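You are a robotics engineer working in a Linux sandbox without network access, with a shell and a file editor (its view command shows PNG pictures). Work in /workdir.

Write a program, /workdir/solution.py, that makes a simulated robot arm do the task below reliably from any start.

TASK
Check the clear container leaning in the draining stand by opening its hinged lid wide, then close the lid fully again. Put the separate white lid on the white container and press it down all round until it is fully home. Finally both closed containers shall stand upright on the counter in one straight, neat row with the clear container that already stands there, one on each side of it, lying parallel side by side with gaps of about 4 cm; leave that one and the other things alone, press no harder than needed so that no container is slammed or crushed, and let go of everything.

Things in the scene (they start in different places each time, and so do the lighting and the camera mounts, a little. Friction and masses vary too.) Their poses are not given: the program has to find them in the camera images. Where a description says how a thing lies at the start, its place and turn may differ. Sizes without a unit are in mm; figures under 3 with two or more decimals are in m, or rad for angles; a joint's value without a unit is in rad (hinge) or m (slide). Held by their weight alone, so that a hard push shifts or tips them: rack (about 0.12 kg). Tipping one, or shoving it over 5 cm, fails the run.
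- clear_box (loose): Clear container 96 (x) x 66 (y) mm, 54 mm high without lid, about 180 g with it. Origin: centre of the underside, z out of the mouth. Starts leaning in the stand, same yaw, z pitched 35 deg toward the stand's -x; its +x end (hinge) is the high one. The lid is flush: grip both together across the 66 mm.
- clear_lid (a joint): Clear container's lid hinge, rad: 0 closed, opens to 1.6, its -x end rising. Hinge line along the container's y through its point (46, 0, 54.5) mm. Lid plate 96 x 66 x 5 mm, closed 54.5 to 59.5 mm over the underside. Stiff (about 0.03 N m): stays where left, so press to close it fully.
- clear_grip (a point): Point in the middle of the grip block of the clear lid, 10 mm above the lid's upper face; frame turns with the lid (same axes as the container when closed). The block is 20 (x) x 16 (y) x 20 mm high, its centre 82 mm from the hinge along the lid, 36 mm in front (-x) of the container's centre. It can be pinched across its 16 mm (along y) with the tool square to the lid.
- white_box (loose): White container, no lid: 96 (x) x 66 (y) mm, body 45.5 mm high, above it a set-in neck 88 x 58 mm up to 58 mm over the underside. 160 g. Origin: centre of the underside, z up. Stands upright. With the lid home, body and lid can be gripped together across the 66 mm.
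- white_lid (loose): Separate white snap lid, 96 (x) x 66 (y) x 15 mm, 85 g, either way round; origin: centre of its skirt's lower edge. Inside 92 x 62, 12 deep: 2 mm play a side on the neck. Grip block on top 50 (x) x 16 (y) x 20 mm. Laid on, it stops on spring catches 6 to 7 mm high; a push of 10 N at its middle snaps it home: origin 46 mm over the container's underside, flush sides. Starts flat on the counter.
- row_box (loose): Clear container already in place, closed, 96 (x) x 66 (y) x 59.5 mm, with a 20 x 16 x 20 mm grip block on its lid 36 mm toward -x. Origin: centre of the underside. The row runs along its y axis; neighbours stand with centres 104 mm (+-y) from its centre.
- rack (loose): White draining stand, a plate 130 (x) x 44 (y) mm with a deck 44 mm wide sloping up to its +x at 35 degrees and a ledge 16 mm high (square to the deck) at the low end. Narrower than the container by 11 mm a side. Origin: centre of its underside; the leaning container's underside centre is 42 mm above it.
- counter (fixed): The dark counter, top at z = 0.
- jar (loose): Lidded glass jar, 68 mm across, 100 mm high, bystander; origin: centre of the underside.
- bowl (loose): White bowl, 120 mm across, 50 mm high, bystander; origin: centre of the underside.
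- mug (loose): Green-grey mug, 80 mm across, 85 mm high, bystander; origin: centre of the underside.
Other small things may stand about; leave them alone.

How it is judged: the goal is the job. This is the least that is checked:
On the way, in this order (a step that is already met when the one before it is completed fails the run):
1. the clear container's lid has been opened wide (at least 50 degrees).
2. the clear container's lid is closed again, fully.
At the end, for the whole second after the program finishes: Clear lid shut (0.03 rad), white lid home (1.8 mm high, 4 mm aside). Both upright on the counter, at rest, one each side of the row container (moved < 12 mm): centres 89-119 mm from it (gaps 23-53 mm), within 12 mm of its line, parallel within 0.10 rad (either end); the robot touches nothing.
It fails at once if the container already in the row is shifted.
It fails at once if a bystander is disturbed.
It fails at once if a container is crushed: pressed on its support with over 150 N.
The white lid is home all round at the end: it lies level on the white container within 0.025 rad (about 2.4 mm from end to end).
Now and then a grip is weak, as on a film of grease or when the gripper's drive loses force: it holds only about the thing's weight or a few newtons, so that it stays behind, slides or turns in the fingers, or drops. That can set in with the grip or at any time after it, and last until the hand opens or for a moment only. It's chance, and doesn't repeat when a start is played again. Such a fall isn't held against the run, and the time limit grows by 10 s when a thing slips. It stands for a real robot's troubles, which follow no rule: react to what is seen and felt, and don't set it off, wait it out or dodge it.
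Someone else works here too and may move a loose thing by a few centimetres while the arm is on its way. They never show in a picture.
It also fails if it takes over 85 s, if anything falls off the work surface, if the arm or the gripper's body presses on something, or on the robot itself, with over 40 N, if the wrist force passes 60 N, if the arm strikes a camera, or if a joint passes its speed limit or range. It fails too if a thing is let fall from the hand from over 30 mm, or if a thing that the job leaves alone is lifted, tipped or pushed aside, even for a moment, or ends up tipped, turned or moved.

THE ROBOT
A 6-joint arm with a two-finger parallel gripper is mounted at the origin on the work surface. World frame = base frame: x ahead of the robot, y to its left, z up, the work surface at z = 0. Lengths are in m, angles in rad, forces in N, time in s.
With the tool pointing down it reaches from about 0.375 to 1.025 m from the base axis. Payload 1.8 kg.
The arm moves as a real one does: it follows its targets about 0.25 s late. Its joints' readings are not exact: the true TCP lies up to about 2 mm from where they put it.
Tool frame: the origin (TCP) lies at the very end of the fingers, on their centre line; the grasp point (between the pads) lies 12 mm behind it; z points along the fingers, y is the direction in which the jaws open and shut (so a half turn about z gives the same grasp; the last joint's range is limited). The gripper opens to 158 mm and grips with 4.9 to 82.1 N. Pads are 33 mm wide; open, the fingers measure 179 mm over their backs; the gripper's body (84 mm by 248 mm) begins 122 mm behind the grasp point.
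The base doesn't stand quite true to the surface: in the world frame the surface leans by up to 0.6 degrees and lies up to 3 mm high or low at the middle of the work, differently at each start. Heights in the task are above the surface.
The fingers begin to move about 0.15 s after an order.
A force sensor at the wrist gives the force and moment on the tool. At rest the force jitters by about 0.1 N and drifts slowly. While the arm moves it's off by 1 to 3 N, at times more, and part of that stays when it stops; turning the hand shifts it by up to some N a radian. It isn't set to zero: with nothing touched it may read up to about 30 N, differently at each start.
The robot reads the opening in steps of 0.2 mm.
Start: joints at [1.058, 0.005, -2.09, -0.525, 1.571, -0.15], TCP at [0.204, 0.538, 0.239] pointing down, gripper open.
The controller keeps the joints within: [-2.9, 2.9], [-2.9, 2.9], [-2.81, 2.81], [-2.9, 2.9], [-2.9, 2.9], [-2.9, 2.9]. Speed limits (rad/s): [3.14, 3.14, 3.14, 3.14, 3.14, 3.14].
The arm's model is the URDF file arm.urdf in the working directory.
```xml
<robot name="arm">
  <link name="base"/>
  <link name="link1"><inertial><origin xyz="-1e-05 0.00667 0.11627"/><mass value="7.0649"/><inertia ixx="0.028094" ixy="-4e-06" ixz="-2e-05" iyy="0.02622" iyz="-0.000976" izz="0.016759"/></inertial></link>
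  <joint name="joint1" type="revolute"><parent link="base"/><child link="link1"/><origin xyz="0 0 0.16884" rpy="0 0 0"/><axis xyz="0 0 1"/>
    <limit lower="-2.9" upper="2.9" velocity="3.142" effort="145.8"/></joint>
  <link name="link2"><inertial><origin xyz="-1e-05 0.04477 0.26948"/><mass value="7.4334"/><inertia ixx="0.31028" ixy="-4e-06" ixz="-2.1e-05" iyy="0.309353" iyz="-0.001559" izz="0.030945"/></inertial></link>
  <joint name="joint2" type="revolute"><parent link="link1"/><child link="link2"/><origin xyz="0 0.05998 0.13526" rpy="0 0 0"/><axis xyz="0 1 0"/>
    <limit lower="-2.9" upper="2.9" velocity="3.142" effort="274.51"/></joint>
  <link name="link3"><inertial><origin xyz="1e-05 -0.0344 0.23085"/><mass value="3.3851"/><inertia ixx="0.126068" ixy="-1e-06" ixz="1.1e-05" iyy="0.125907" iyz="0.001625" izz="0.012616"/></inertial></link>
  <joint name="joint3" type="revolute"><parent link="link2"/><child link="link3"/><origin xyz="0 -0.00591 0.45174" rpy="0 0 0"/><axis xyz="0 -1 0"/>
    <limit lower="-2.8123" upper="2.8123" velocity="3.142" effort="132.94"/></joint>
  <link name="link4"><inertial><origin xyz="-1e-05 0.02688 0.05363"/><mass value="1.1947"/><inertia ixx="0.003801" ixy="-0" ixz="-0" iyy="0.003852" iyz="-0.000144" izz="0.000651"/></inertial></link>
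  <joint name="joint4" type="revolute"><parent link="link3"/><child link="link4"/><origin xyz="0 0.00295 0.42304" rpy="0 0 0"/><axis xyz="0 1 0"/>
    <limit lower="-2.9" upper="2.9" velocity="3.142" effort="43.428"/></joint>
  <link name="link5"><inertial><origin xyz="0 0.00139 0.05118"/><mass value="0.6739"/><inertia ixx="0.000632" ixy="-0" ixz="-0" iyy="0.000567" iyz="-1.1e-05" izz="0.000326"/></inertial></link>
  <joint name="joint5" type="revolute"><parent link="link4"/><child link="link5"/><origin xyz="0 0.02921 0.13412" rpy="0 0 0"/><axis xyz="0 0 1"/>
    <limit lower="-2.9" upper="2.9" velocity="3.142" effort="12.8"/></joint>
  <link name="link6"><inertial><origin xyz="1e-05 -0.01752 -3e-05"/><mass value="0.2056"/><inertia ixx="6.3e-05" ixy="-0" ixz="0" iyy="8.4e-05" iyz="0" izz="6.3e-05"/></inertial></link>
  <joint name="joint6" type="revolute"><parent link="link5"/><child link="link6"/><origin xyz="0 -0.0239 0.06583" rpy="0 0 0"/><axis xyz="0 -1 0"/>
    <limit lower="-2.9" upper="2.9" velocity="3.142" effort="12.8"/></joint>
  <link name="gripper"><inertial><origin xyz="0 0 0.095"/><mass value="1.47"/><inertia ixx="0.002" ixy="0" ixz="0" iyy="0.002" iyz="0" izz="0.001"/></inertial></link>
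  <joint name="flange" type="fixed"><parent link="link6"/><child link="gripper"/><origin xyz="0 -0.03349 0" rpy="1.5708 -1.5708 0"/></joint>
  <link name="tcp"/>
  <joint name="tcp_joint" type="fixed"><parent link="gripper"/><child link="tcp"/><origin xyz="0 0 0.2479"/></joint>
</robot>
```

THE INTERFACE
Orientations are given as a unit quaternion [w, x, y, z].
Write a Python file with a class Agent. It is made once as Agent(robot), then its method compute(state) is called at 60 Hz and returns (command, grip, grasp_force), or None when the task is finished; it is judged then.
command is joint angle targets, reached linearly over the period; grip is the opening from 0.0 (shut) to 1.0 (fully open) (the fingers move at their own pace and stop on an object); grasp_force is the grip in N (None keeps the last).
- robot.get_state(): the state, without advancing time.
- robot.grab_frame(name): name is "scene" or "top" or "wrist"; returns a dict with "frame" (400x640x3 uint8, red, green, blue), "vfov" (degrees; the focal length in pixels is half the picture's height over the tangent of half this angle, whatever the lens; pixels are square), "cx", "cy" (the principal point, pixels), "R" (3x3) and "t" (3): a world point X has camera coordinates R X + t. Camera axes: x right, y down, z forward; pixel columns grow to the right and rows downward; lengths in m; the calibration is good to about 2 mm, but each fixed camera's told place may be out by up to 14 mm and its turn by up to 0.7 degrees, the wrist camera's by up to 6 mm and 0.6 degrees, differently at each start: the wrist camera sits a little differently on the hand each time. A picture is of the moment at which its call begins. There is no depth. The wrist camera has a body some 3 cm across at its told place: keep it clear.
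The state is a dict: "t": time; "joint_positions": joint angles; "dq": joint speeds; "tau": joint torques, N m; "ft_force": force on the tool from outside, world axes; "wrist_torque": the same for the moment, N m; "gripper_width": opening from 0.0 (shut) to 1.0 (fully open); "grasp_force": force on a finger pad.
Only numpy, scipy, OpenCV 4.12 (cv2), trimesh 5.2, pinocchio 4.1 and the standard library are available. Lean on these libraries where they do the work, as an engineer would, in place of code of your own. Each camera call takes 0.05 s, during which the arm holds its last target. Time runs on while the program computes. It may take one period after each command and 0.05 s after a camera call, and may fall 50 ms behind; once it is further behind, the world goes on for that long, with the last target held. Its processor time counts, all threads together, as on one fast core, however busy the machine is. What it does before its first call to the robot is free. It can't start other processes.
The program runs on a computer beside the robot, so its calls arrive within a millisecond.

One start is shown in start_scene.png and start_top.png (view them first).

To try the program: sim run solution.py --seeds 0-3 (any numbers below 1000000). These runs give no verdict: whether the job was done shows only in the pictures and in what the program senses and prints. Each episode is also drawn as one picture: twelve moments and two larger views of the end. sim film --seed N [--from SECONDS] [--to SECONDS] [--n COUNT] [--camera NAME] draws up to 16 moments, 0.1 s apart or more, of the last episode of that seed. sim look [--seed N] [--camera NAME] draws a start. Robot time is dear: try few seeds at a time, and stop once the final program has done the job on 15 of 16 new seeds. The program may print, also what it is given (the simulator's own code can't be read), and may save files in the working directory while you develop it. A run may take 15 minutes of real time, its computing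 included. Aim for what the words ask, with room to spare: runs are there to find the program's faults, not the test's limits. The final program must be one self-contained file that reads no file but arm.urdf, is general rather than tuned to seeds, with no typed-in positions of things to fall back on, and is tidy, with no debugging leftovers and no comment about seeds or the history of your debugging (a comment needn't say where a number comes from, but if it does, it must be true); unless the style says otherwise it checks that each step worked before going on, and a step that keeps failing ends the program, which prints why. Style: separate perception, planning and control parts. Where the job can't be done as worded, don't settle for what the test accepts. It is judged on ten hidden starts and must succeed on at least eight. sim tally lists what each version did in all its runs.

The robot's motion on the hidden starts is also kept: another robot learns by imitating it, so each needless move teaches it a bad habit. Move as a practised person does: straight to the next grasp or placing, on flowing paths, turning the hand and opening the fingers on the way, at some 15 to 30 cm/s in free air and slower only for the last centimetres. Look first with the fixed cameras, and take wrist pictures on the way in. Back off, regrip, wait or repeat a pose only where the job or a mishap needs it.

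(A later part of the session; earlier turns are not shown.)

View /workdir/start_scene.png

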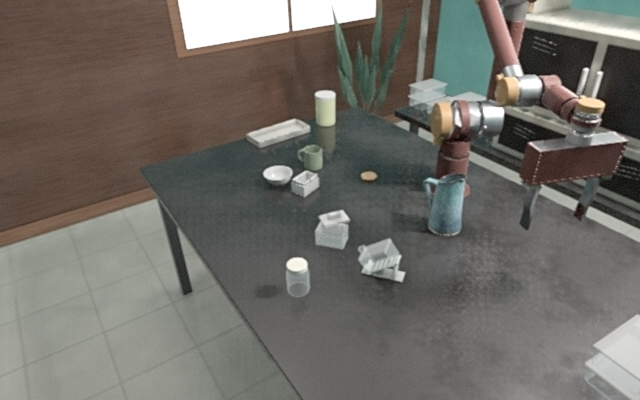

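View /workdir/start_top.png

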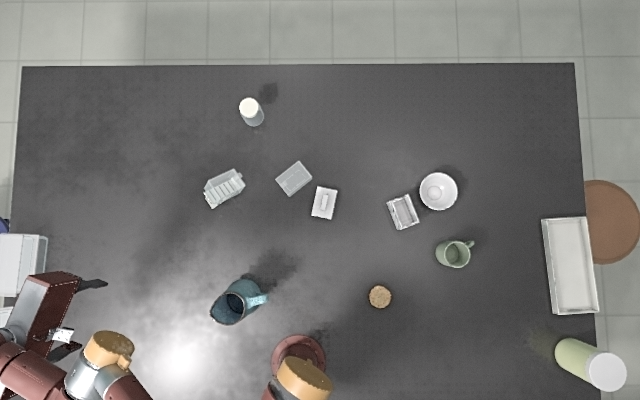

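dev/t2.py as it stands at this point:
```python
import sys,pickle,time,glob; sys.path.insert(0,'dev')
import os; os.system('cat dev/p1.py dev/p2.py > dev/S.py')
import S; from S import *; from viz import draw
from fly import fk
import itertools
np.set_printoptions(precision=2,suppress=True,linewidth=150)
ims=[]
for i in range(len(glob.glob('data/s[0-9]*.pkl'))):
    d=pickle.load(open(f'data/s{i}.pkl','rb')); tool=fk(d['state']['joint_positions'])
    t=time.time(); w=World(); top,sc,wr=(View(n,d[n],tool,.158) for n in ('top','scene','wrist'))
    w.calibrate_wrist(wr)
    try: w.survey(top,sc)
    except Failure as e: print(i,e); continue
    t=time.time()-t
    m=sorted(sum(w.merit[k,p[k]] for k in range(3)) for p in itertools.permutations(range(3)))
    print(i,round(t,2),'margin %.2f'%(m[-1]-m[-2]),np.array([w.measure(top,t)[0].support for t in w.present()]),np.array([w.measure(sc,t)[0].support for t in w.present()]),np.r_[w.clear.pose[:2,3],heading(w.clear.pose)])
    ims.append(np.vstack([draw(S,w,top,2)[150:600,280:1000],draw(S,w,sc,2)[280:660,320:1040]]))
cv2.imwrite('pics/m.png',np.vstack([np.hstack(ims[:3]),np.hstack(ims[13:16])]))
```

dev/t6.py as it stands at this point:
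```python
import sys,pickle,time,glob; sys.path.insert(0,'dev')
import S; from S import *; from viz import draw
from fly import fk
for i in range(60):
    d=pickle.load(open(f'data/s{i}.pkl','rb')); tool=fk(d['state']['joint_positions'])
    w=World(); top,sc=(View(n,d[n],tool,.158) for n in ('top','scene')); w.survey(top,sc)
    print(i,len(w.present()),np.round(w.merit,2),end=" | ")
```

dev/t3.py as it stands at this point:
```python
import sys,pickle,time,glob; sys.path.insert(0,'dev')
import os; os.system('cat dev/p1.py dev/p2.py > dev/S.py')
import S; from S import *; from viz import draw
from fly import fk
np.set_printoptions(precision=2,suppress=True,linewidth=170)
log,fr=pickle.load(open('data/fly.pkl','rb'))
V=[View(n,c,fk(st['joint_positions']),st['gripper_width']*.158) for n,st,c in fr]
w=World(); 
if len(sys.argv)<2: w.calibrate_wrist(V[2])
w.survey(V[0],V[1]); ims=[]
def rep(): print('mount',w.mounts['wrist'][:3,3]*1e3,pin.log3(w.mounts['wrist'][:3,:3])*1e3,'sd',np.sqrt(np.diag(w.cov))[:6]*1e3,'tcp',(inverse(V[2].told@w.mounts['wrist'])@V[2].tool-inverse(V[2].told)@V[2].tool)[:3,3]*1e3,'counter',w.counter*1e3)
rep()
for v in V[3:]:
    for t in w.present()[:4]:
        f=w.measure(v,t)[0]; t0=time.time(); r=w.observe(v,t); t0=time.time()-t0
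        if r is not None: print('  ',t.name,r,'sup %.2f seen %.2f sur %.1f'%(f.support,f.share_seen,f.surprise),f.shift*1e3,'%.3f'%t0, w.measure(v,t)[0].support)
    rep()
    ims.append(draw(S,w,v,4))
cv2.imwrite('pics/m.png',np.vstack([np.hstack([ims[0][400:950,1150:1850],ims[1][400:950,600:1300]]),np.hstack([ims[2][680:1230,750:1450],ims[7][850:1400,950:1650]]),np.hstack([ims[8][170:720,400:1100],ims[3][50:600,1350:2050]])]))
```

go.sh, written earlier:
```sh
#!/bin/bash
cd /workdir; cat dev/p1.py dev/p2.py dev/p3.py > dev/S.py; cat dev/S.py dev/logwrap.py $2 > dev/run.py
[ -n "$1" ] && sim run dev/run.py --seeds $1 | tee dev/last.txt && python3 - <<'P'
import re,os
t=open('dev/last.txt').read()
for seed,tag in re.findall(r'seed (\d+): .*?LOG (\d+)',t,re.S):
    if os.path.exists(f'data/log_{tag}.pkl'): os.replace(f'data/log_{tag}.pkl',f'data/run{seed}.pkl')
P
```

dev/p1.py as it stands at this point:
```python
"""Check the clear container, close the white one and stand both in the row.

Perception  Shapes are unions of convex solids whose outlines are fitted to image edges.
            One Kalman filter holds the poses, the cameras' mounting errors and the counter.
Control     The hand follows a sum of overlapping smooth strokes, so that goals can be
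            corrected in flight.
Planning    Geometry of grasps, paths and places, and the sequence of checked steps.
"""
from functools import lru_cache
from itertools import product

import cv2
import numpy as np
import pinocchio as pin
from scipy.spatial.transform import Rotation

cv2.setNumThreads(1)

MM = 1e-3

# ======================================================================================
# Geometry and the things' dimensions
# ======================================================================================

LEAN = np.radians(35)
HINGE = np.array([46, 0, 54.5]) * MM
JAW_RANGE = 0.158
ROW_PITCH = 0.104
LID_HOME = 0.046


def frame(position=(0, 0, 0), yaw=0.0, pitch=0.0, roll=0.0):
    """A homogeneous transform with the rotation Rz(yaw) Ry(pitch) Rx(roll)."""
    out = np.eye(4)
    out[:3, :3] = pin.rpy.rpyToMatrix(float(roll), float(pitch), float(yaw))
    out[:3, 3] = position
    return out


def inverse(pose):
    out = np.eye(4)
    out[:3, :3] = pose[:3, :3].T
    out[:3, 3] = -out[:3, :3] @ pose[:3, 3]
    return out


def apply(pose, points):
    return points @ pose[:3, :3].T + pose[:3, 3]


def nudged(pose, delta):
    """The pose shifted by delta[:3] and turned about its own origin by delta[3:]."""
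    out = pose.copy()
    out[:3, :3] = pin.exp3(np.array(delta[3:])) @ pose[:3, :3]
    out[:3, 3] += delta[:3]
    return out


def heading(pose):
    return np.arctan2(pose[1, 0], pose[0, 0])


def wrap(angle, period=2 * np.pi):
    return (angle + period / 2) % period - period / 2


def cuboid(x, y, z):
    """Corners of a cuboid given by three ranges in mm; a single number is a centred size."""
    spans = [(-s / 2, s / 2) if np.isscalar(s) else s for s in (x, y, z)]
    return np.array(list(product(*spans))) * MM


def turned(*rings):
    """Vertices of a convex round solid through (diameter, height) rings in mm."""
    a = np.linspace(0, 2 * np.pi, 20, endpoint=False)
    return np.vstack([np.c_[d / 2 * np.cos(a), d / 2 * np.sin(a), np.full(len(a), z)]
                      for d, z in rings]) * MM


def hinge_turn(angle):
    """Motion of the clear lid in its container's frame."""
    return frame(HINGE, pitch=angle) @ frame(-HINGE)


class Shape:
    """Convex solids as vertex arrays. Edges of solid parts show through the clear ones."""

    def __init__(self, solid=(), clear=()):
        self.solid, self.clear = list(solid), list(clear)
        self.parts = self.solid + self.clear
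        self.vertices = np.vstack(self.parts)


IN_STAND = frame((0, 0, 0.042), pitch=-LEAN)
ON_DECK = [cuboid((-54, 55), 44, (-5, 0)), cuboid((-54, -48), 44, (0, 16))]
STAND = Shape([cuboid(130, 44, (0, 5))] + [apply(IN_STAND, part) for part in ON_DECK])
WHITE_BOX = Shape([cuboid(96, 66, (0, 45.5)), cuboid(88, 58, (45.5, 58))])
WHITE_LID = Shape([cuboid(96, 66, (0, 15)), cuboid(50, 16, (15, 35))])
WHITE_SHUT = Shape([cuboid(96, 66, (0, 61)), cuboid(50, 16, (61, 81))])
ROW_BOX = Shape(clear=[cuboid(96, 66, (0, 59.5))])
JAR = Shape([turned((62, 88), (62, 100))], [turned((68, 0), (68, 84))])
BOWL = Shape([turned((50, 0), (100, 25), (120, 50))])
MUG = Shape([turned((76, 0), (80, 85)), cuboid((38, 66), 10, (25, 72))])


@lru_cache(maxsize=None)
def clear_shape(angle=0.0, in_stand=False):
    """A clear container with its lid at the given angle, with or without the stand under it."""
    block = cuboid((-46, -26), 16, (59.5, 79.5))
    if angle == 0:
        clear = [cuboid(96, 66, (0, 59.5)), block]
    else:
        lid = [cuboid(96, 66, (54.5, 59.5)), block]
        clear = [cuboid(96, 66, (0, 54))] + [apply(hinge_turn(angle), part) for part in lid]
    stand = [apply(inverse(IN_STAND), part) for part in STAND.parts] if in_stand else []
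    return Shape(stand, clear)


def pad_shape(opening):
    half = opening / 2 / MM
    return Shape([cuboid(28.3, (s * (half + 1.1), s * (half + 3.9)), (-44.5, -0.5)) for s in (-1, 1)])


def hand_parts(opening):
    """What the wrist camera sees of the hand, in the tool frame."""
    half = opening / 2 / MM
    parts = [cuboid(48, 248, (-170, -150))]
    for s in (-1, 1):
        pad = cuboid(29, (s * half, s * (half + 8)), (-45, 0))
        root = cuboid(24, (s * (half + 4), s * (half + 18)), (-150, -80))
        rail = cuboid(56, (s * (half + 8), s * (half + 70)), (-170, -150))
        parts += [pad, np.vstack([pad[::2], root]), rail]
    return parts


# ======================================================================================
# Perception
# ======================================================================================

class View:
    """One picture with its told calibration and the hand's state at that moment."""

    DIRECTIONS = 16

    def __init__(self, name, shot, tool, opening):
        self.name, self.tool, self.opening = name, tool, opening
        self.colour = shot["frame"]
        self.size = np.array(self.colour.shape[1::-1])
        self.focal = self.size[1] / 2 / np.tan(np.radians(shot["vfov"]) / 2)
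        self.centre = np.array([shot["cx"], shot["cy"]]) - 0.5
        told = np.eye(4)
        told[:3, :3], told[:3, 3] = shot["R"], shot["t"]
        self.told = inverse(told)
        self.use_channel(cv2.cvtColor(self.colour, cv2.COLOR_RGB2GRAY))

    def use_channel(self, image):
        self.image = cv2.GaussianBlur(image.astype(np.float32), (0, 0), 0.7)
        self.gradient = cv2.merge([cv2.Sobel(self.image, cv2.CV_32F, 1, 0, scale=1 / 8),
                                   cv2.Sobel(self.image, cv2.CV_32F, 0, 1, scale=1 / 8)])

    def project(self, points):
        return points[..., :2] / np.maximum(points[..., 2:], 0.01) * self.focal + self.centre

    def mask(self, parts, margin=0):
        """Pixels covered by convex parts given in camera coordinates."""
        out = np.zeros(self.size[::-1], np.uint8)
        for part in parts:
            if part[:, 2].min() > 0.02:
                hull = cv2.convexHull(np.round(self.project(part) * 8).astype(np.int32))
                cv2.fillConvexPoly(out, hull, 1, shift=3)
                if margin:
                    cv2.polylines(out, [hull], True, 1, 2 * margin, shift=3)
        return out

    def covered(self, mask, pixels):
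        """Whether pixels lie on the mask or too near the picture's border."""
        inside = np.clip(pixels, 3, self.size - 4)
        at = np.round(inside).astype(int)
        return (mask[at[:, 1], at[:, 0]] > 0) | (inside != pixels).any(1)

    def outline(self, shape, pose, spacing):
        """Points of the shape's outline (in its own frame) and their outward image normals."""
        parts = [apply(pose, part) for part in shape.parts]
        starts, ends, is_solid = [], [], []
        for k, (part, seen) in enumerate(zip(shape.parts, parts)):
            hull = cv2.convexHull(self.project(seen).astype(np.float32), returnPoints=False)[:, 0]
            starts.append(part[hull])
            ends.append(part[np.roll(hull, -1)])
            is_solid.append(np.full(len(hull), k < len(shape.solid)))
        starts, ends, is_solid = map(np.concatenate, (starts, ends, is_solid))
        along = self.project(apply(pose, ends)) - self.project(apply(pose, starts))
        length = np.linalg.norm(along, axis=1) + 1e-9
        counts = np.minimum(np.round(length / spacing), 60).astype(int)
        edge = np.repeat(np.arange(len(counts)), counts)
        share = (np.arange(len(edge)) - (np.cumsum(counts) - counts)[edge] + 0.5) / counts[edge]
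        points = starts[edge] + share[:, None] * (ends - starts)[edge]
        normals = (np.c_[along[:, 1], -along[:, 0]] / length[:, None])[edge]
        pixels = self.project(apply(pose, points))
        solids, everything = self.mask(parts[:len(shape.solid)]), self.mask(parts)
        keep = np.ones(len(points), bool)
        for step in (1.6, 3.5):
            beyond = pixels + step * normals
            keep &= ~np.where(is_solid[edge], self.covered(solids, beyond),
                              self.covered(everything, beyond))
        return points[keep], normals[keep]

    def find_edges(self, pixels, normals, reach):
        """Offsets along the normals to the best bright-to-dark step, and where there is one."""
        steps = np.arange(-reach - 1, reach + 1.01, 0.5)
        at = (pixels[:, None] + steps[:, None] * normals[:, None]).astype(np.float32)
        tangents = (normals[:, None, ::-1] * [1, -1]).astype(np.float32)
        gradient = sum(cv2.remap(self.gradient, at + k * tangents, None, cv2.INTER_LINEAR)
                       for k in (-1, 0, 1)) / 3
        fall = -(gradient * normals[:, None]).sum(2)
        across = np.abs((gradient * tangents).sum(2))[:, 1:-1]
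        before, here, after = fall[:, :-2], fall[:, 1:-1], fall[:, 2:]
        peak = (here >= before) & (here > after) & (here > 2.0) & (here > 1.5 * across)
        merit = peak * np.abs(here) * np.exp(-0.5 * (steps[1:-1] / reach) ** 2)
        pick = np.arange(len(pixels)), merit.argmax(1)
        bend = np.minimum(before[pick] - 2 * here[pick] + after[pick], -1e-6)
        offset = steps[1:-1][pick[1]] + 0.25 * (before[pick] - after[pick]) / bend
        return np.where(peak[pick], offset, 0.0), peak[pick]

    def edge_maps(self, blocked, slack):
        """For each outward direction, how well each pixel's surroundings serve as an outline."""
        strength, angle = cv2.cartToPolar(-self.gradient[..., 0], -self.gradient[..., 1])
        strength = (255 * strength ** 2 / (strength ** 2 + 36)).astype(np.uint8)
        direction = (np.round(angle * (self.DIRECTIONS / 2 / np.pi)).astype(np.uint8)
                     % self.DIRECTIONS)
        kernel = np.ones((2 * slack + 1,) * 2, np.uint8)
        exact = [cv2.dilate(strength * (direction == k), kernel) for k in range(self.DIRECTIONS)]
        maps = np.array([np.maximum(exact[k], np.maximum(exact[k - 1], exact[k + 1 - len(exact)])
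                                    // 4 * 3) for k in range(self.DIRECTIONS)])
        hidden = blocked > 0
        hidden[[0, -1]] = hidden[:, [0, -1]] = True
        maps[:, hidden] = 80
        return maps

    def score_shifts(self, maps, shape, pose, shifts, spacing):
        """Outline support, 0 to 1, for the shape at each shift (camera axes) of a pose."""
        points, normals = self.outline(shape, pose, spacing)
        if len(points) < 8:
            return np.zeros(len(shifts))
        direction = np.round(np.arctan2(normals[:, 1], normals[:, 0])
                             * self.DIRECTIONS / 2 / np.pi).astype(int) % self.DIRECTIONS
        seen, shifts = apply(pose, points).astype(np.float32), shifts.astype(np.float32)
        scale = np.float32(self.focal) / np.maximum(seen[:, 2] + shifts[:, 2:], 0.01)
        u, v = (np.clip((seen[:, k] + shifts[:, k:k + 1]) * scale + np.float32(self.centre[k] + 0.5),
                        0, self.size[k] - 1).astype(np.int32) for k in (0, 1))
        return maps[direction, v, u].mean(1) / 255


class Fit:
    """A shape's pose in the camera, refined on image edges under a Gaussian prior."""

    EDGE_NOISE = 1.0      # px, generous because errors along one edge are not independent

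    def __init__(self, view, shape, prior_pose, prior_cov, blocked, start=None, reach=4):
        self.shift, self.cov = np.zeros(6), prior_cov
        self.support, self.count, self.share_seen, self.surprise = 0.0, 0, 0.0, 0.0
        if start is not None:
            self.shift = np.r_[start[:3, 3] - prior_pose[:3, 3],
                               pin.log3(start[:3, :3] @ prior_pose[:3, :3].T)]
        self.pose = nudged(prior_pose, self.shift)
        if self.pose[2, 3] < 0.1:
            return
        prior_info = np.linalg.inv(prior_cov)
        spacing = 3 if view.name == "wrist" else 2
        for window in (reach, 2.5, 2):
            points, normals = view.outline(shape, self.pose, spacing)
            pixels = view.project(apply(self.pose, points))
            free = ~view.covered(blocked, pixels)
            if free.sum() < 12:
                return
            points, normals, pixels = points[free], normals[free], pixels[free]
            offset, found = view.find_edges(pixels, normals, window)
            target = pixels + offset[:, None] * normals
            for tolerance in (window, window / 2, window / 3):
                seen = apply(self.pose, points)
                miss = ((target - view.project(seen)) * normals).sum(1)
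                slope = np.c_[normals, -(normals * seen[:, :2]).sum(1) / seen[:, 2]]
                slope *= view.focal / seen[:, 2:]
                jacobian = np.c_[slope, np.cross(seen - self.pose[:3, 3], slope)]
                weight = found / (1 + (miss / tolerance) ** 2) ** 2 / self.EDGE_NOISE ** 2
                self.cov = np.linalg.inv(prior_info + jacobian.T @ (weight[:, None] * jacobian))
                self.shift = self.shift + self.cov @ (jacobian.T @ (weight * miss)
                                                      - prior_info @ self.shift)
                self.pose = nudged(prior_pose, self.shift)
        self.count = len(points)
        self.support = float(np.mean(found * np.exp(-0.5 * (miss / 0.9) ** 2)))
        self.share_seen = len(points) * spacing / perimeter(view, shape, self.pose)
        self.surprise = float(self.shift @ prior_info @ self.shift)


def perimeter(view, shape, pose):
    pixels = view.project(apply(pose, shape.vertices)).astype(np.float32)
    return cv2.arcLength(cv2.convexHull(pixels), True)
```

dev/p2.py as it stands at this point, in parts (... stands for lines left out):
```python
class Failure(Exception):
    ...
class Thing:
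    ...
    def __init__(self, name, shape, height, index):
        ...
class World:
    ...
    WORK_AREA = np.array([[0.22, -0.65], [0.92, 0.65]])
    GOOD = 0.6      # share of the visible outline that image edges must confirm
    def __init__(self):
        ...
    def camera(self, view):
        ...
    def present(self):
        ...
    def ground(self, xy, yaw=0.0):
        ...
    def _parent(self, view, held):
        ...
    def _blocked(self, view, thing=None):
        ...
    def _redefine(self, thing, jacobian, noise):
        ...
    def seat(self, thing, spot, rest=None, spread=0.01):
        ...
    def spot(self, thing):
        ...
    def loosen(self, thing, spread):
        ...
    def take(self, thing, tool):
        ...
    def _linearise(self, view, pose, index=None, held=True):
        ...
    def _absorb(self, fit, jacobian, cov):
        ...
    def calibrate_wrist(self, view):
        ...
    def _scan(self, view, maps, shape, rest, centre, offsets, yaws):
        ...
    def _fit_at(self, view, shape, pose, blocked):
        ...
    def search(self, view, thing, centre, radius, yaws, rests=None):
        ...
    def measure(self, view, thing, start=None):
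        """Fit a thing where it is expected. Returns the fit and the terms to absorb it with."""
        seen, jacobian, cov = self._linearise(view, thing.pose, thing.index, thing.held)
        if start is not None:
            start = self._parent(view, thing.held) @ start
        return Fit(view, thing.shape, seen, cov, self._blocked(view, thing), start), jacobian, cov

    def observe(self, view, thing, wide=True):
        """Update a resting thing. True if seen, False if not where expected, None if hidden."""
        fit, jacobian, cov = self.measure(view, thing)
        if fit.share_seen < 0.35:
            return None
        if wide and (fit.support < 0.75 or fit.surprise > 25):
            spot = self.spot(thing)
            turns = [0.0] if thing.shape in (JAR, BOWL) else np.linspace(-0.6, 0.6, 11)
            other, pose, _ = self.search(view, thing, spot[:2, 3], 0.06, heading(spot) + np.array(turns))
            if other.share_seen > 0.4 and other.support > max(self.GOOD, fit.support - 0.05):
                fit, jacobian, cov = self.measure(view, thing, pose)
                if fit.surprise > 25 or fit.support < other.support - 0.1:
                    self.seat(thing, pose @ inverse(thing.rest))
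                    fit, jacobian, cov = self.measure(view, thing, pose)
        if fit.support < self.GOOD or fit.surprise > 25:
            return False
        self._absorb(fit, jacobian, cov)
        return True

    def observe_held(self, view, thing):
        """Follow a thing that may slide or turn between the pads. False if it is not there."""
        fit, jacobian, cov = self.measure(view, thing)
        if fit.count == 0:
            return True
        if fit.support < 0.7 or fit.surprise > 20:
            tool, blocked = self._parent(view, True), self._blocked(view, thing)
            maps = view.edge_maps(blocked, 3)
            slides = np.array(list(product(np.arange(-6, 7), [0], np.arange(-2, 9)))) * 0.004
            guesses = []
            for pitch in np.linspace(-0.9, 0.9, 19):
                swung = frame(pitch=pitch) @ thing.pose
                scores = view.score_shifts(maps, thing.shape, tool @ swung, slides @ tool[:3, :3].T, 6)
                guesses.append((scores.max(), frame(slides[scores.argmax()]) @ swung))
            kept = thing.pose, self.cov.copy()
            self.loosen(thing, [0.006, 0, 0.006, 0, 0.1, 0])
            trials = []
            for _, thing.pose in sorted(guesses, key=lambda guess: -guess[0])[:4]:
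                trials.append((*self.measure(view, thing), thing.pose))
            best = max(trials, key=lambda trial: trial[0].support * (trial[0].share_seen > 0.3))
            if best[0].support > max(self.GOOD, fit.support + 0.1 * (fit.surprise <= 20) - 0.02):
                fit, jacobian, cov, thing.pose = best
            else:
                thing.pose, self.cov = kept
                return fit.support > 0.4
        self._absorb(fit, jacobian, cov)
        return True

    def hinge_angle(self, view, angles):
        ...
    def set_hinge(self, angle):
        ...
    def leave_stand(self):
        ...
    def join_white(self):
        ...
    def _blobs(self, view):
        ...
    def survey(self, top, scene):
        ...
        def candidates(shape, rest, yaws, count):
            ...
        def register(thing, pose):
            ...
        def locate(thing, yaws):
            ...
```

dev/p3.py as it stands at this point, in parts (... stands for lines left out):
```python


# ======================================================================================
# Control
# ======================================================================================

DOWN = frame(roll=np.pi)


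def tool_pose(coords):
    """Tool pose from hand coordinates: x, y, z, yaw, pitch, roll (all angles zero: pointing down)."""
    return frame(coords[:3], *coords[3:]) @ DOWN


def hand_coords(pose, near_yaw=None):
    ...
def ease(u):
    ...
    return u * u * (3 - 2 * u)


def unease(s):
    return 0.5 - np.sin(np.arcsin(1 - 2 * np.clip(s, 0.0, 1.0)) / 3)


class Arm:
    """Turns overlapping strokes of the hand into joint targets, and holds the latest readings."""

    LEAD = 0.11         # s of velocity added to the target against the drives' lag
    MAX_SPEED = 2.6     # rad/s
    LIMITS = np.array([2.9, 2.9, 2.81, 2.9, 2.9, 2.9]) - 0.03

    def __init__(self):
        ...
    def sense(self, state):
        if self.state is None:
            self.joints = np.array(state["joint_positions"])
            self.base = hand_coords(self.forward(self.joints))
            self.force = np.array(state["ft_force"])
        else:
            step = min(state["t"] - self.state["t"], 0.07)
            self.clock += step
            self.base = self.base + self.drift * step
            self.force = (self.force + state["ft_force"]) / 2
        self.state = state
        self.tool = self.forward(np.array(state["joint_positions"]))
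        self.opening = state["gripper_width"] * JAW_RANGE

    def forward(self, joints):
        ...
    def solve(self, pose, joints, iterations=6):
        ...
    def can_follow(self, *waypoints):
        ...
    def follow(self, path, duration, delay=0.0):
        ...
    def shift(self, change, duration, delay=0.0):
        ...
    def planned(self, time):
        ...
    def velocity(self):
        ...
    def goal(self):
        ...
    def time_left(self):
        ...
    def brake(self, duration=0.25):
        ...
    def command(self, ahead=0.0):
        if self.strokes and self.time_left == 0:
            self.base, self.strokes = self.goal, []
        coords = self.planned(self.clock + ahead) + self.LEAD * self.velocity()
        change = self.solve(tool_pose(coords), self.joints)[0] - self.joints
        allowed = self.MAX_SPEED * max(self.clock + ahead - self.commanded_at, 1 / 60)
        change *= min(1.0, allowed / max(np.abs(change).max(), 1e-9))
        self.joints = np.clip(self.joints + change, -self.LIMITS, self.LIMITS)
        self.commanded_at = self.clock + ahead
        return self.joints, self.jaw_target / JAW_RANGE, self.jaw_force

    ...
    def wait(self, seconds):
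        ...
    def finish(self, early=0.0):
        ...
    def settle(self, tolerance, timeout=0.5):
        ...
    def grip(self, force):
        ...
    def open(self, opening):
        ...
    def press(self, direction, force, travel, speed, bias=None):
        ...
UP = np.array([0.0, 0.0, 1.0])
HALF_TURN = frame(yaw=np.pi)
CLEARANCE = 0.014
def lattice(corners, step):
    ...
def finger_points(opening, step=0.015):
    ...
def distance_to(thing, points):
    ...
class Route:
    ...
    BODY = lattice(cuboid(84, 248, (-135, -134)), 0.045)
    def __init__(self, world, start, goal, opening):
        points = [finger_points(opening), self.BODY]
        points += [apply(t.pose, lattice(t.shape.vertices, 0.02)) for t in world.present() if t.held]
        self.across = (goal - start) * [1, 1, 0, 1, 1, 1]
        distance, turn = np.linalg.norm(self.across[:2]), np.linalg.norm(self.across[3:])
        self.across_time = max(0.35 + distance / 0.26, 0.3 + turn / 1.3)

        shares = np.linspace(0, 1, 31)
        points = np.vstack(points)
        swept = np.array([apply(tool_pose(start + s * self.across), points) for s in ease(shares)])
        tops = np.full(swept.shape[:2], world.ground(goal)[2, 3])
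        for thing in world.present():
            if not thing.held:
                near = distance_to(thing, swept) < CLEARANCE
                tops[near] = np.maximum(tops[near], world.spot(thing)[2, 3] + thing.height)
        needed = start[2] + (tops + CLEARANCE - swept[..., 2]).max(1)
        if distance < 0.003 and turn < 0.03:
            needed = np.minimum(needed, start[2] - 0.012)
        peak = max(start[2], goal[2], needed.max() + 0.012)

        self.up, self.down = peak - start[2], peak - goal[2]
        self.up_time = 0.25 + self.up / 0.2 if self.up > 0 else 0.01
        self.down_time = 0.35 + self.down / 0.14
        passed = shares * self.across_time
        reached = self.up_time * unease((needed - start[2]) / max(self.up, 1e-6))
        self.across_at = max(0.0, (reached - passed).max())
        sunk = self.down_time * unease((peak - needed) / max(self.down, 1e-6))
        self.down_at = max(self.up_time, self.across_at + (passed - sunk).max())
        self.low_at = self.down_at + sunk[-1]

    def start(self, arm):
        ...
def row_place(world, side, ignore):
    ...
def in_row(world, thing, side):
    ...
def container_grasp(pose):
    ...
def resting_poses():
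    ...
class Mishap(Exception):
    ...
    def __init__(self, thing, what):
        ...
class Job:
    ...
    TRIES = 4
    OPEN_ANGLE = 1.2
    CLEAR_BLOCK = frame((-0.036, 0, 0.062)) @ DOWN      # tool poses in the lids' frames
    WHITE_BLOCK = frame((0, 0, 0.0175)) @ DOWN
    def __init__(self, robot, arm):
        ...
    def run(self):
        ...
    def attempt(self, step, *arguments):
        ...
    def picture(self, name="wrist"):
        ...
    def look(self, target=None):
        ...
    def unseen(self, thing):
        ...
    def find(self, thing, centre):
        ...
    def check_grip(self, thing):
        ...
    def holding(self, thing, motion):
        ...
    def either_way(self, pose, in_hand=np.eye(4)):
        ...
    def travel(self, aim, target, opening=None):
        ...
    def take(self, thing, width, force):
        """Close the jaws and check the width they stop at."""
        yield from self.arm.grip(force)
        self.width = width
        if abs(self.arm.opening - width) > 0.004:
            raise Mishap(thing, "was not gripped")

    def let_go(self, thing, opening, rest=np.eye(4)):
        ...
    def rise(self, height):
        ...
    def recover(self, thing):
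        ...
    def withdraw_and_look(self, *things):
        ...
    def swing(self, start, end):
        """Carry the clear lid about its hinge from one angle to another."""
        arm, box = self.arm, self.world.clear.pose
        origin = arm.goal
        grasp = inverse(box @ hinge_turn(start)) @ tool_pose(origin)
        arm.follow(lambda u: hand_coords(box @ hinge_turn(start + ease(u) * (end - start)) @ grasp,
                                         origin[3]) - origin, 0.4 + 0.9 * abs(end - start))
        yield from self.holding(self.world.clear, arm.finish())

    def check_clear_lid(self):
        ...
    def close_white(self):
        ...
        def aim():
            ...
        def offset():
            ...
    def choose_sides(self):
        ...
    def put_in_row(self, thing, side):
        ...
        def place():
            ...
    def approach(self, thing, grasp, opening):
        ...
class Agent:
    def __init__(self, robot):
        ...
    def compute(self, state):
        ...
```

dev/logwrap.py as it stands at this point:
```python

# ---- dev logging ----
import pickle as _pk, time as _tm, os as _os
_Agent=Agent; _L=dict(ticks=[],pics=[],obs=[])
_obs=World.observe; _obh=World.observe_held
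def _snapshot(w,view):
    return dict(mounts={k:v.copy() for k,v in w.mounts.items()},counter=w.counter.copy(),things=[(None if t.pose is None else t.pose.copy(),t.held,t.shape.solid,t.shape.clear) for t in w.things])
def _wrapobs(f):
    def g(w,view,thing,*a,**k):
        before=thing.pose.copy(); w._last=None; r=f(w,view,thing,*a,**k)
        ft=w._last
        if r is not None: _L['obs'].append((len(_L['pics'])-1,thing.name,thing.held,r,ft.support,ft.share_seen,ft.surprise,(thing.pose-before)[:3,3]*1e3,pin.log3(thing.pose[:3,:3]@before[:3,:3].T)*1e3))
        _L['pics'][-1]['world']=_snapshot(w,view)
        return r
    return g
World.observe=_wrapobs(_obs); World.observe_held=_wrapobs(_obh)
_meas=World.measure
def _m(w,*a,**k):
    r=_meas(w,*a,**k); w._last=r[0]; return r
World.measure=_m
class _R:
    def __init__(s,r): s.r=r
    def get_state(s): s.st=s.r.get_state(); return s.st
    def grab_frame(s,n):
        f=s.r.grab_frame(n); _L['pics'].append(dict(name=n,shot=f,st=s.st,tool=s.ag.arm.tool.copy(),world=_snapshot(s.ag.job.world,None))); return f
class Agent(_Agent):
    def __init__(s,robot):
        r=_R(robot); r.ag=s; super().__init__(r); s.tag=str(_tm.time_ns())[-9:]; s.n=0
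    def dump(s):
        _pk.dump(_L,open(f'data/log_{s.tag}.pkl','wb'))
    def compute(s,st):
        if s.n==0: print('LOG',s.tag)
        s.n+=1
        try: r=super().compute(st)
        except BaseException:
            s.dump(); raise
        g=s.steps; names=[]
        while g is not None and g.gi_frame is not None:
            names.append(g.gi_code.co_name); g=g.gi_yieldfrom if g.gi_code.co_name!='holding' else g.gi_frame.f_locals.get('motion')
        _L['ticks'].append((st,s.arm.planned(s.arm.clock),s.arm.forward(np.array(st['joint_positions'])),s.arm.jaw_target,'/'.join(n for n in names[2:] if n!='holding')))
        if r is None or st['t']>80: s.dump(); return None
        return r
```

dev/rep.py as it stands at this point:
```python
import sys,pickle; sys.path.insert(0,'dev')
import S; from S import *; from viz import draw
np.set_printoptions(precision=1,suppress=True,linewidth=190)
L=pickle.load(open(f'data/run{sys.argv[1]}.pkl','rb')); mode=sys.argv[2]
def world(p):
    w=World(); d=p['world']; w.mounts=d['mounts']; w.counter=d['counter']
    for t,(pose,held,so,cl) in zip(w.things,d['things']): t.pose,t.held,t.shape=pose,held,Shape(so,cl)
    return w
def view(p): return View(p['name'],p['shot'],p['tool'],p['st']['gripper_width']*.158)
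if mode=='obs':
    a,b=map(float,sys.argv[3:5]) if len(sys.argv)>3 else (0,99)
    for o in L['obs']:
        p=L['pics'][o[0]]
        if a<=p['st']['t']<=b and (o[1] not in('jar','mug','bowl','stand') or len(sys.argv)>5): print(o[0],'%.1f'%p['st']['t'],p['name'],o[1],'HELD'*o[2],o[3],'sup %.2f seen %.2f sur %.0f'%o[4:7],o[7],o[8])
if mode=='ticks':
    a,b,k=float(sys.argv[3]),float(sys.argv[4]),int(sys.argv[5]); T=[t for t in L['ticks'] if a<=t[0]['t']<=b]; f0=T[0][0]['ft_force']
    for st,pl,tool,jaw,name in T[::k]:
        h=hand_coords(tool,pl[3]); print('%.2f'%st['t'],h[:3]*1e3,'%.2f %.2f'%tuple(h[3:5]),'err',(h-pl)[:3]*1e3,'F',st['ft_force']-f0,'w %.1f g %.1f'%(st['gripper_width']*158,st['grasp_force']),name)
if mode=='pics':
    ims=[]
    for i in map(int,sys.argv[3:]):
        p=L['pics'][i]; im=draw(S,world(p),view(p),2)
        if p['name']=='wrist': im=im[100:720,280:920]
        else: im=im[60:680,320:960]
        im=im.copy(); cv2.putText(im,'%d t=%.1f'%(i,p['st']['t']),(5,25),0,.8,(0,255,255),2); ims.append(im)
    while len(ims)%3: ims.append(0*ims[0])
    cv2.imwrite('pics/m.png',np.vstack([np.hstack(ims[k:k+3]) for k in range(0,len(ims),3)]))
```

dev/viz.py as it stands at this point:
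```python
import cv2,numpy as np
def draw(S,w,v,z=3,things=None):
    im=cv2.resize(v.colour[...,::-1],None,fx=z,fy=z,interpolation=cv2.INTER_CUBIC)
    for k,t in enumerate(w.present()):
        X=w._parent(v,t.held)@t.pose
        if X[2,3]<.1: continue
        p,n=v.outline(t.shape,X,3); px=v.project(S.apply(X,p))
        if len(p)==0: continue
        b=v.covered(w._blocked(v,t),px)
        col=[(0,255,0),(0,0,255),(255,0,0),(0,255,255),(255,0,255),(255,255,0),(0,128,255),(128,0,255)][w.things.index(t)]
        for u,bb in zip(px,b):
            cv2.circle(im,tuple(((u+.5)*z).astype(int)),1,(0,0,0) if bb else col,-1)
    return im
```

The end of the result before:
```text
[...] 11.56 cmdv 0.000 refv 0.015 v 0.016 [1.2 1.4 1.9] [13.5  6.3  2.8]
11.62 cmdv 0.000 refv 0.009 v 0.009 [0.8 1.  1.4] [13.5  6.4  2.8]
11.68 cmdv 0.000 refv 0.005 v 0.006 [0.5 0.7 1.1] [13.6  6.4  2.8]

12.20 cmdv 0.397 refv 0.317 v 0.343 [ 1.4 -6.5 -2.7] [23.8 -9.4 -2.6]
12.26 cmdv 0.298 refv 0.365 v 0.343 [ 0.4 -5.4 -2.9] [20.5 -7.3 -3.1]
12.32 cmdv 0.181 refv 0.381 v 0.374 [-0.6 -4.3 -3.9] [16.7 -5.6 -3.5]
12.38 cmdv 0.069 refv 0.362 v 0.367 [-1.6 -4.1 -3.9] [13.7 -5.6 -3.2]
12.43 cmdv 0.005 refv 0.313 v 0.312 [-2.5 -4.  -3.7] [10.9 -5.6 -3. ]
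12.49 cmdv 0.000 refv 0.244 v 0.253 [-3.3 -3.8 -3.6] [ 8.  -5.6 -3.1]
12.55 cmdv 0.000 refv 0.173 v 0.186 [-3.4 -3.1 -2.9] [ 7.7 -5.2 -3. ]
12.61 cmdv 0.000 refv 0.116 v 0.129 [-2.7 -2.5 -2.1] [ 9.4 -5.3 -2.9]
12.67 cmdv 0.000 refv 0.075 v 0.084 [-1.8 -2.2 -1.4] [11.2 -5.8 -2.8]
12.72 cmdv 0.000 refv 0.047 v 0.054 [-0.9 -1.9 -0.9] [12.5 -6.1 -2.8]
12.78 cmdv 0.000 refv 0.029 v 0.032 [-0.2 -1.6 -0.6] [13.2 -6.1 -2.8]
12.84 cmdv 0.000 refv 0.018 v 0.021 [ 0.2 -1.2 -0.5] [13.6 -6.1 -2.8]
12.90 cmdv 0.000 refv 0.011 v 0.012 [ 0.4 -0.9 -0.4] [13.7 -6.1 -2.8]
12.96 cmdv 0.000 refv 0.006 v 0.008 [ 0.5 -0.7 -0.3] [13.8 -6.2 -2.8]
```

```bash
cd /workdir; python3 - <<'E'
import re
s=open('dev/p1.py').read()
a=s.index('    def outline(self'); b=s.index('    def edge_maps')
s=s[:a]+'''    def _sample(self, parts, pose, spacing):
        """Points along the image hulls of convex parts, outward normals, and the part of each."""
        starts, ends, owner = [], [], []
        for k, part in enumerate(parts):
            pixels = self.project(apply(pose, part)).astype(np.float32)
            hull = cv2.convexHull(pixels, returnPoints=False)[:, 0]
            starts.append(part[hull])
            ends.append(part[np.roll(hull, -1)])
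            owner.append(np.full(len(hull), k))
        starts, ends, owner = map(np.concatenate, (starts, ends, owner))
        along = self.project(apply(pose, ends)) - self.project(apply(pose, starts))
        length = np.linalg.norm(along, axis=1) + 1e-9
        counts = np.minimum(np.round(length / spacing), 60).astype(int)
        edge = np.repeat(np.arange(len(counts)), counts)
        share = (np.arange(len(edge)) - (np.cumsum(counts) - counts)[edge] + 0.5) / counts[edge]
        points = starts[edge] + share[:, None] * (ends - starts)[edge]
        normals = np.c_[along[:, 1], -along[:, 0]] / length[:, None]
        return points, normals[edge], owner[edge]

    def outline(self, shape, pose, spacing, creases=False):
        """Edge points (in the shape's frame), their outward image normals, and which are outline.

        Creases are the edges between a top face and a visible side. When the side is in shadow
        they show more strongly than the outline just beyond them.
        """
        sampled = shape.parts + (shape.tops if creases else [])
        points, normals, owner = self._sample(sampled, pose, spacing)
        parts = [apply(pose, part) for part in shape.parts]
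        pixels = self.project(apply(pose, points))
        solids, everything = self.mask(parts[:len(shape.solid)]), self.mask(parts)
        near, far = (np.where(owner < len(shape.solid), self.covered(solids, pixels + step * normals),
                              self.covered(everything, pixels + step * normals)) for step in (1.6, 3.5))
        outer = owner < len(parts)
        keep = np.where(outer, ~near & ~far, near)
        return points[keep], normals[keep], outer[keep]

    def find_edges(self, pixels, normals, reach):
        """Bright-to-dark steps along the normals: their offsets, and 0 to 1 how distinct each is."""
        steps = np.arange(-reach - 0.5, reach + 0.51, 0.5)
        at = (pixels[:, None] + steps[:, None] * normals[:, None]).astype(np.float32)
        tangents = (normals[:, None, ::-1] * [1, -1]).astype(np.float32)
        gradient = sum(cv2.remap(self.gradient, at + k * tangents, None, cv2.INTER_LINEAR)
                       for k in (-1, 0, 1)) / 3
        fall = -(gradient * normals[:, None]).sum(2)
        across = np.abs((gradient * tangents).sum(2))[:, 1:-1]
        before, here, after = fall[:, :-2], fall[:, 1:-1], fall[:, 2:]
        peak = (here >= before) & (here > after) & (here > 1.5 * across)
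        offsets = steps[1:-1] + 0.25 * (before - after) / np.minimum(before - 2 * here + after, -1e-6)
        return np.where(peak, offsets, 0.0), peak * np.clip((here - 1.5) / 3, 0, 1)

'''+s[b:]
s=s.replace("points, normals = self.outline(shape, pose, spacing)\n        if len","points, normals, _ = self.outline(shape, pose, spacing)\n        if len")
s=s.replace('''    def __init__(self, solid=(), clear=()):
        self.solid, self.clear = list(solid), list(clear)
''','''    def __init__(self, solid=(), clear=(), creases=False):
        self.solid, self.clear = list(solid), list(clear)
        self.tops = [part[1::2] for part in self.solid if creases and np.ptp(part[:, 1]) > 0.02]
''')
for n in ('WHITE_BOX','WHITE_LID','WHITE_SHUT'):
    s=re.sub(r'(%s = Shape\(\[.*\])\)'%n,r'\1, creases=True)',s)
a=s.index('class Fit'); b=s.index('def perimeter')
s=s[:a]+'''class Fit:
    """A shape's pose in the camera, refined on image edges under a Gaussian prior."""

    EDGE_NOISE = 1.0      # px, generous because errors along one edge are not independent

    def __init__(self, view, shape, prior_pose, prior_cov, blocked, start=None, reach=4):
        self.shift, self.cov = np.zeros(6), prior_cov
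        self.support, self.share_seen, self.surprise = 0.0, 0.0, 0.0
        if start is not None:
            self.shift = np.r_[start[:3, 3] - prior_pose[:3, 3],
                               pin.log3(start[:3, :3] @ prior_pose[:3, :3].T)]
        self.pose = nudged(prior_pose, self.shift)
        if self.pose[2, 3] < 0.1:
            return
        prior_info = np.linalg.inv(prior_cov)
        close_up = view.name == "wrist"
        spacing = 3 if close_up else 2
        for window in (reach + 2, 2.5, 2):
            points, normals, outer = view.outline(shape, self.pose, spacing, creases=close_up)
            pixels = view.project(apply(self.pose, points))
            free = ~view.covered(blocked, pixels)
            if (free & outer).sum() < 12:
                return
            points, normals, outer, pixels = points[free], normals[free], outer[free], pixels[free]
            offsets, distinct = view.find_edges(pixels, normals, window)
            expected = self._best_slide(normals, offsets, distinct, reach) if window > reach else 0
            nearest = (distinct / (1 + (offsets - expected) ** 2)).argmax(1)
            offset, distinct = (a[np.arange(len(a)), nearest] for a in (offsets, distinct))
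            target = pixels + offset[:, None] * normals
            miss = offset - np.ravel(expected)
            for tolerance in np.array([1.0, 0.7, 0.5]) * min(window, 3):
                weight = distinct / (1 + (miss / tolerance) ** 2) ** 2 / self.EDGE_NOISE ** 2
                seen = apply(self.pose, points)
                miss = ((target - view.project(seen)) * normals).sum(1)
                slope = np.c_[normals, -(normals * seen[:, :2]).sum(1) / seen[:, 2]]
                slope *= view.focal / seen[:, 2:]
                jacobian = np.c_[slope, np.cross(seen - self.pose[:3, 3], slope)]
                self.cov = np.linalg.inv(prior_info + jacobian.T @ (weight[:, None] * jacobian))
                step = self.cov @ (jacobian.T @ (weight * miss) - prior_info @ self.shift)
                self.shift, miss = self.shift + step, miss - jacobian @ step
                self.pose = nudged(prior_pose, self.shift)
        matched = distinct * np.exp(-0.5 * (miss / 0.9) ** 2)
        self.support = float(matched[outer].mean())
        self.support += min(1 - self.support, 0.5 * matched[~outer].sum() / outer.sum())
        self.share_seen = outer.sum() * spacing / perimeter(view, shape, self.pose)
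        self.surprise = float(self.shift @ prior_info @ self.shift)

    @staticmethod
    def _best_slide(normals, offsets, distinct, reach):
        """Offsets along the normals for the image shift that lays most points on an edge."""
        slides = np.mgrid[-reach:reach + 1, -reach:reach + 1].reshape(2, -1).T
        point, step = np.nonzero(distinct)
        miss = normals[point] @ slides.T - offsets[point, step][:, None]
        votes = distinct[point, step] @ np.maximum(1 - (miss / 1.5) ** 2, 0)
        votes *= 1 - 0.2 * (slides ** 2).sum(1) / reach ** 2
        return (normals @ slides[votes.argmax()])[:, None]


'''+s[b:]
s=s.replace("from functools","from collections import deque\nfrom functools").replace("from scipy.spatial.transform import Rotation\n","")
open('dev/p1.py','w').write(s)

s=open('dev/p2.py').read()
a=s.index('    def observe(self'); b=s.index('    def observe_held')
s=s[:a]+'''    def observe(self, view, thing, wide=True):
        """Update a resting thing. True if seen, False if not where expected, None if hidden."""
        fit, jacobian, cov = self.measure(view, thing)
        if fit.share_seen < (0.12 if wide else 0.35):
            return None
        if wide and (fit.support < 0.7 or fit.surprise > 25):
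            spot = self.spot(thing)
            turns = heading(spot) + np.linspace(-0.6, 0.6, 1 if thing.shape in (JAR, BOWL) else 11)
            other, pose, _ = self.search(view, thing, spot[:2, 3], 0.06, turns)
            if other.share_seen > 0.35 and other.support > max(self.GOOD, fit.support + 0.15 * (fit.surprise <= 25) - 0.05):
                fit, jacobian, cov = self.measure(view, thing, pose)
                if fit.surprise > 25 or fit.support < other.support - 0.15:
                    self.seat(thing, pose @ inverse(thing.rest))
                    fit, jacobian, cov = self.measure(view, thing, pose)
        if fit.support > self.GOOD and fit.surprise < 25:
            self._absorb(fit, jacobian, cov)
            return True
        return False if fit.share_seen > 0.35 or fit.support < 0.15 else None

'''+s[b:]
s=s.replace("if fit.count == 0:","if fit.share_seen < 0.3:")
open('dev/p2.py','w').write(s)

s=open('dev/p3.py').read()
s=s.replace('''class Arm:
''','''class Drives:
    """Keeps the joints on their lagging reference in spite of friction.

    A reversing joint falls behind by twice its slack. The drives make that up themselves only
    while all joints move slowly, so the correction here fades out at those times.
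    """

    DELAY, SMOOTHING = 4, 0.095     # periods of dead time, and s of each of two first-order lags
    SLACK = np.array([1.0, 3.2, 3.0, 3.2, 1.0, 0.8]) * 1e-3
    SLOW = 0.25                     # rad/s

    def __init__(self, joints):
        self.sent = deque([joints] * self.DELAY)
        self.inner, self.expected = joints, joints
        self.side, self.correction = np.zeros(6), np.zeros(6)

    def advance(self, periods):
        """Run the lag model on; periods without a new command repeat the last one."""
        blend = 1 - np.exp(-PERIOD / self.SMOOTHING)
        for _ in range(periods):
            if len(self.sent) <= self.DELAY:
                self.sent.append(self.sent[-1])
            inner = self.inner + blend * (self.sent.popleft() - self.inner)
            self.expected = self.expected + blend * ((self.inner + inner) / 2 - self.expected)
            self.inner = inner

    def correct(self, target, measured):
        self.sent.append(target)
        speed = (target - self.inner) / (self.DELAY * PERIOD + self.SMOOTHING)
        side = np.clip(self.side + speed * PERIOD / 0.001, -1, 1)
        before = self.correction
        self.correction = before + self.SLACK * (side - self.side)
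        if np.abs(speed).max() > self.SLOW:
            self.correction += 4 * PERIOD * (self.expected - measured)
        else:
            self.correction *= 1 - 5 * PERIOD
        self.side, self.correction = side, np.clip(self.correction, -0.015, 0.015)
        return target + self.correction + 4 * (self.correction - before)


class Arm:
''').replace("DOWN = frame(roll=np.pi)\n","DOWN = frame(roll=np.pi)\nPERIOD = 1 / 60\n")
s=s.replace('''            self.force = np.array(state["ft_force"])
        else:
''','''            self.force, self.drives = np.array(state["ft_force"]), Drives(self.joints)
        else:
            self.drives.advance(round(state["t"] / PERIOD) - round(self.state["t"] / PERIOD))
''')
s=s.replace('''        self.joints = np.clip(self.joints + change, -self.LIMITS, self.LIMITS)
        self.commanded_at = self.clock + ahead
        return self.joints,''','''        self.joints, self.commanded_at = self.joints + change, self.clock + ahead
        target = self.drives.correct(self.joints, self.state["joint_positions"])
        return np.clip(target, -self.LIMITS, self.LIMITS),''')
s=s.replace("max(0.35 + distance / 0.26, 0.3 + turn / 1.3)","max(0.4 + distance / 0.23, 0.3 + turn / 1.2)").replace("self.down_time = 0.35 + self.down / 0.14","self.down_time = 0.45 + self.down / 0.13").replace("0.25 + self.up / 0.2 if","0.3 + self.up / 0.18 if").replace("0.4 + 0.9 * abs(end","0.5 + 1.1 * abs(end")
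s=s.replace('''        yield from self.arm.grip(force)
''','''        yield from self.arm.settle(0.004)
        yield from self.arm.grip(force)
''')
open('dev/p3.py','w').write(s)
s=open('dev/logwrap.py').read()
s=s.replace("if n!='holding')))","if n!='holding'),s.arm.forward(s.arm.drives.expected),s.arm.drives.expected-st['joint_positions'],r))").replace("t.shape.solid,t.shape.clear)","t.shape.solid,t.shape.clear,bool(t.shape.tops))")
open('dev/logwrap.py','w').write(s)
s=open('dev/rep.py').read()
s=s.replace("(pose,held,so,cl)","(pose,held,so,cl,cr)").replace("Shape(so,cl)","Shape(so,cl,cr)").replace("for st,pl,tool,jaw,name in","for st,pl,tool,jaw,name,ex,eq,r in").replace("'err',(h-pl)[:3]*1e3,","'err',(tool-ex)[:3,3]*1e3,")
s+='''
if mode=='plot':
    T=L['ticks']; t=np.array([x[0]['t'] for x in T]); im=np.full((1200,1900,3),255,np.uint8); k=1880/t[-1]
    P=np.array([x[2][:3,3] for x in T]); v=np.linalg.norm(np.gradient(P,t,axis=0),axis=1); F=np.array([x[0]['ft_force'] for x in T]); F-=F[0]
    E=np.array([(x[2]-x[5])[:3,3] for x in T])*1e3
    def pl(y,y0,col): cv2.polylines(im,[np.c_[t*k,y0-y].astype(np.int32)],False,col,1,cv2.LINE_AA)
    cols=[(0,0,255),(0,160,0),(255,0,0)]
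    for j in range(3): pl(E[:,j]*25,200,cols[j]); pl(F[:,j]*10,600,cols[j])
    for y in (150,200,250,600,500,1150,850): pl(0*t,y,(190,190,190))
    pl(v*1000,1150,(0,0,0)); pl(P[:,2]*1000,1150,(255,0,0)); pl(np.array([x[0]['gripper_width']*158 for x in T]),820,(200,0,200)); pl(np.array([x[0]['grasp_force'] for x in T])*2,820,(0,150,200))
    last=None
    for x in T:
        n=x[4].split('/')[1:2]
        if n!=last: cv2.line(im,(int(x[0]['t']*k),0),(int(x[0]['t']*k),1200),(220,220,220)); cv2.putText(im,''.join(n)[:6],(int(x[0]['t']*k),20+int(x[0]['t']*97)%40),0,.4,(0,0,0))
        last=n
    for s in range(int(t[-1])): cv2.putText(im,str(s),(int(s*k),1190),0,.4,(0,0,0))
    cv2.imwrite('pics/m.png',im)
'''
open('dev/rep.py','w').write(s)
s=open('dev/viz.py').read()
s=s.replace("p,n=v.outline(t.shape,X,3)","p,n,_=v.outline(t.shape,X,3,v.name=='wrist')")
open('dev/viz.py','w').write(s)
E
dev/go.sh; python3 dev/t2.py | cut -c1-120 | awk 'NR%6==0' ; python3 dev/t6.py | tr '|' '\n' | grep -c " 7 "; python3 dev/t3.py | tail -8
```

```text
60
   white container True sup 1.00 seen 0.98 sur 4.3 [ 0.45  0.8  -2.6  -4.49  2.11  0.37] 0.005 1.0
   white lid True sup 0.93 seen 0.99 sur 2.4 [ 0.63  0.9  -1.01  1.14 -1.39 -0.63] 0.004 0.9328935404712428
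   row container True sup 0.98 seen 0.76 sur 2.8 [ 1.04  0.2  -0.73  2.47  1.59  1.82] 0.003 0.9798814477845225
mount [-2.82 -1.01  0.07] [6.25 6.67 8.09] sd [0.49 0.54 0.65 1.62 1.42 1.01] tcp [ 1.45  2.63 -0.34] counter [ 4.05 -2.31  3.89]
   white container True sup 1.00 seen 0.22 sur 1.0 [-0.01  0.55 -0.78 -0.97  1.12 -1.43] 0.004 1.0
   white lid True sup 1.00 seen 1.01 sur 1.5 [-0.01  0.66 -0.28 -3.17  1.47 -2.08] 0.004 0.9987481720258728
   row container True sup 0.98 seen 0.59 sur 2.5 [ 0.92  0.12 -0.2   3.47 -0.4   1.16] 0.003 0.9773677513361354
mount [-2.94 -1.07  0.02] [6.28 7.18 8.01] sd [0.46 0.51 0.64 1.49 1.35 0.99] tcp [ 1.45  2.69 -0.29] counter [ 4.18 -1.81  3.42]
Traceback (most recent call last):
  File "/workdir/dev/t2.py", line 15, in <module>
    m=sorted(sum(w.merit[k,p[k]] for k in range(3)) for p in itertools.permutations(range(3)))
  File "/workdir/dev/t2.py", line 15, in <genexpr>
    m=sorted(sum(w.merit[k,p[k]] for k in range(3)) for p in itertools.permutations(range(3)))
             ~~~^^^^^^^^^^^^^^^^^^^^^^^^^^^^^^^^^^^
  File "/workdir/dev/t2.py", line 15, in <genexpr>
    m=sorted(sum(w.merit[k,p[k]] for k in range(3)) for p in itertools.permutations(range(3)))
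                 ~~~~~~~^^^^^^^^
TypeError: tuple indices must be integers or slices, not tuple
```

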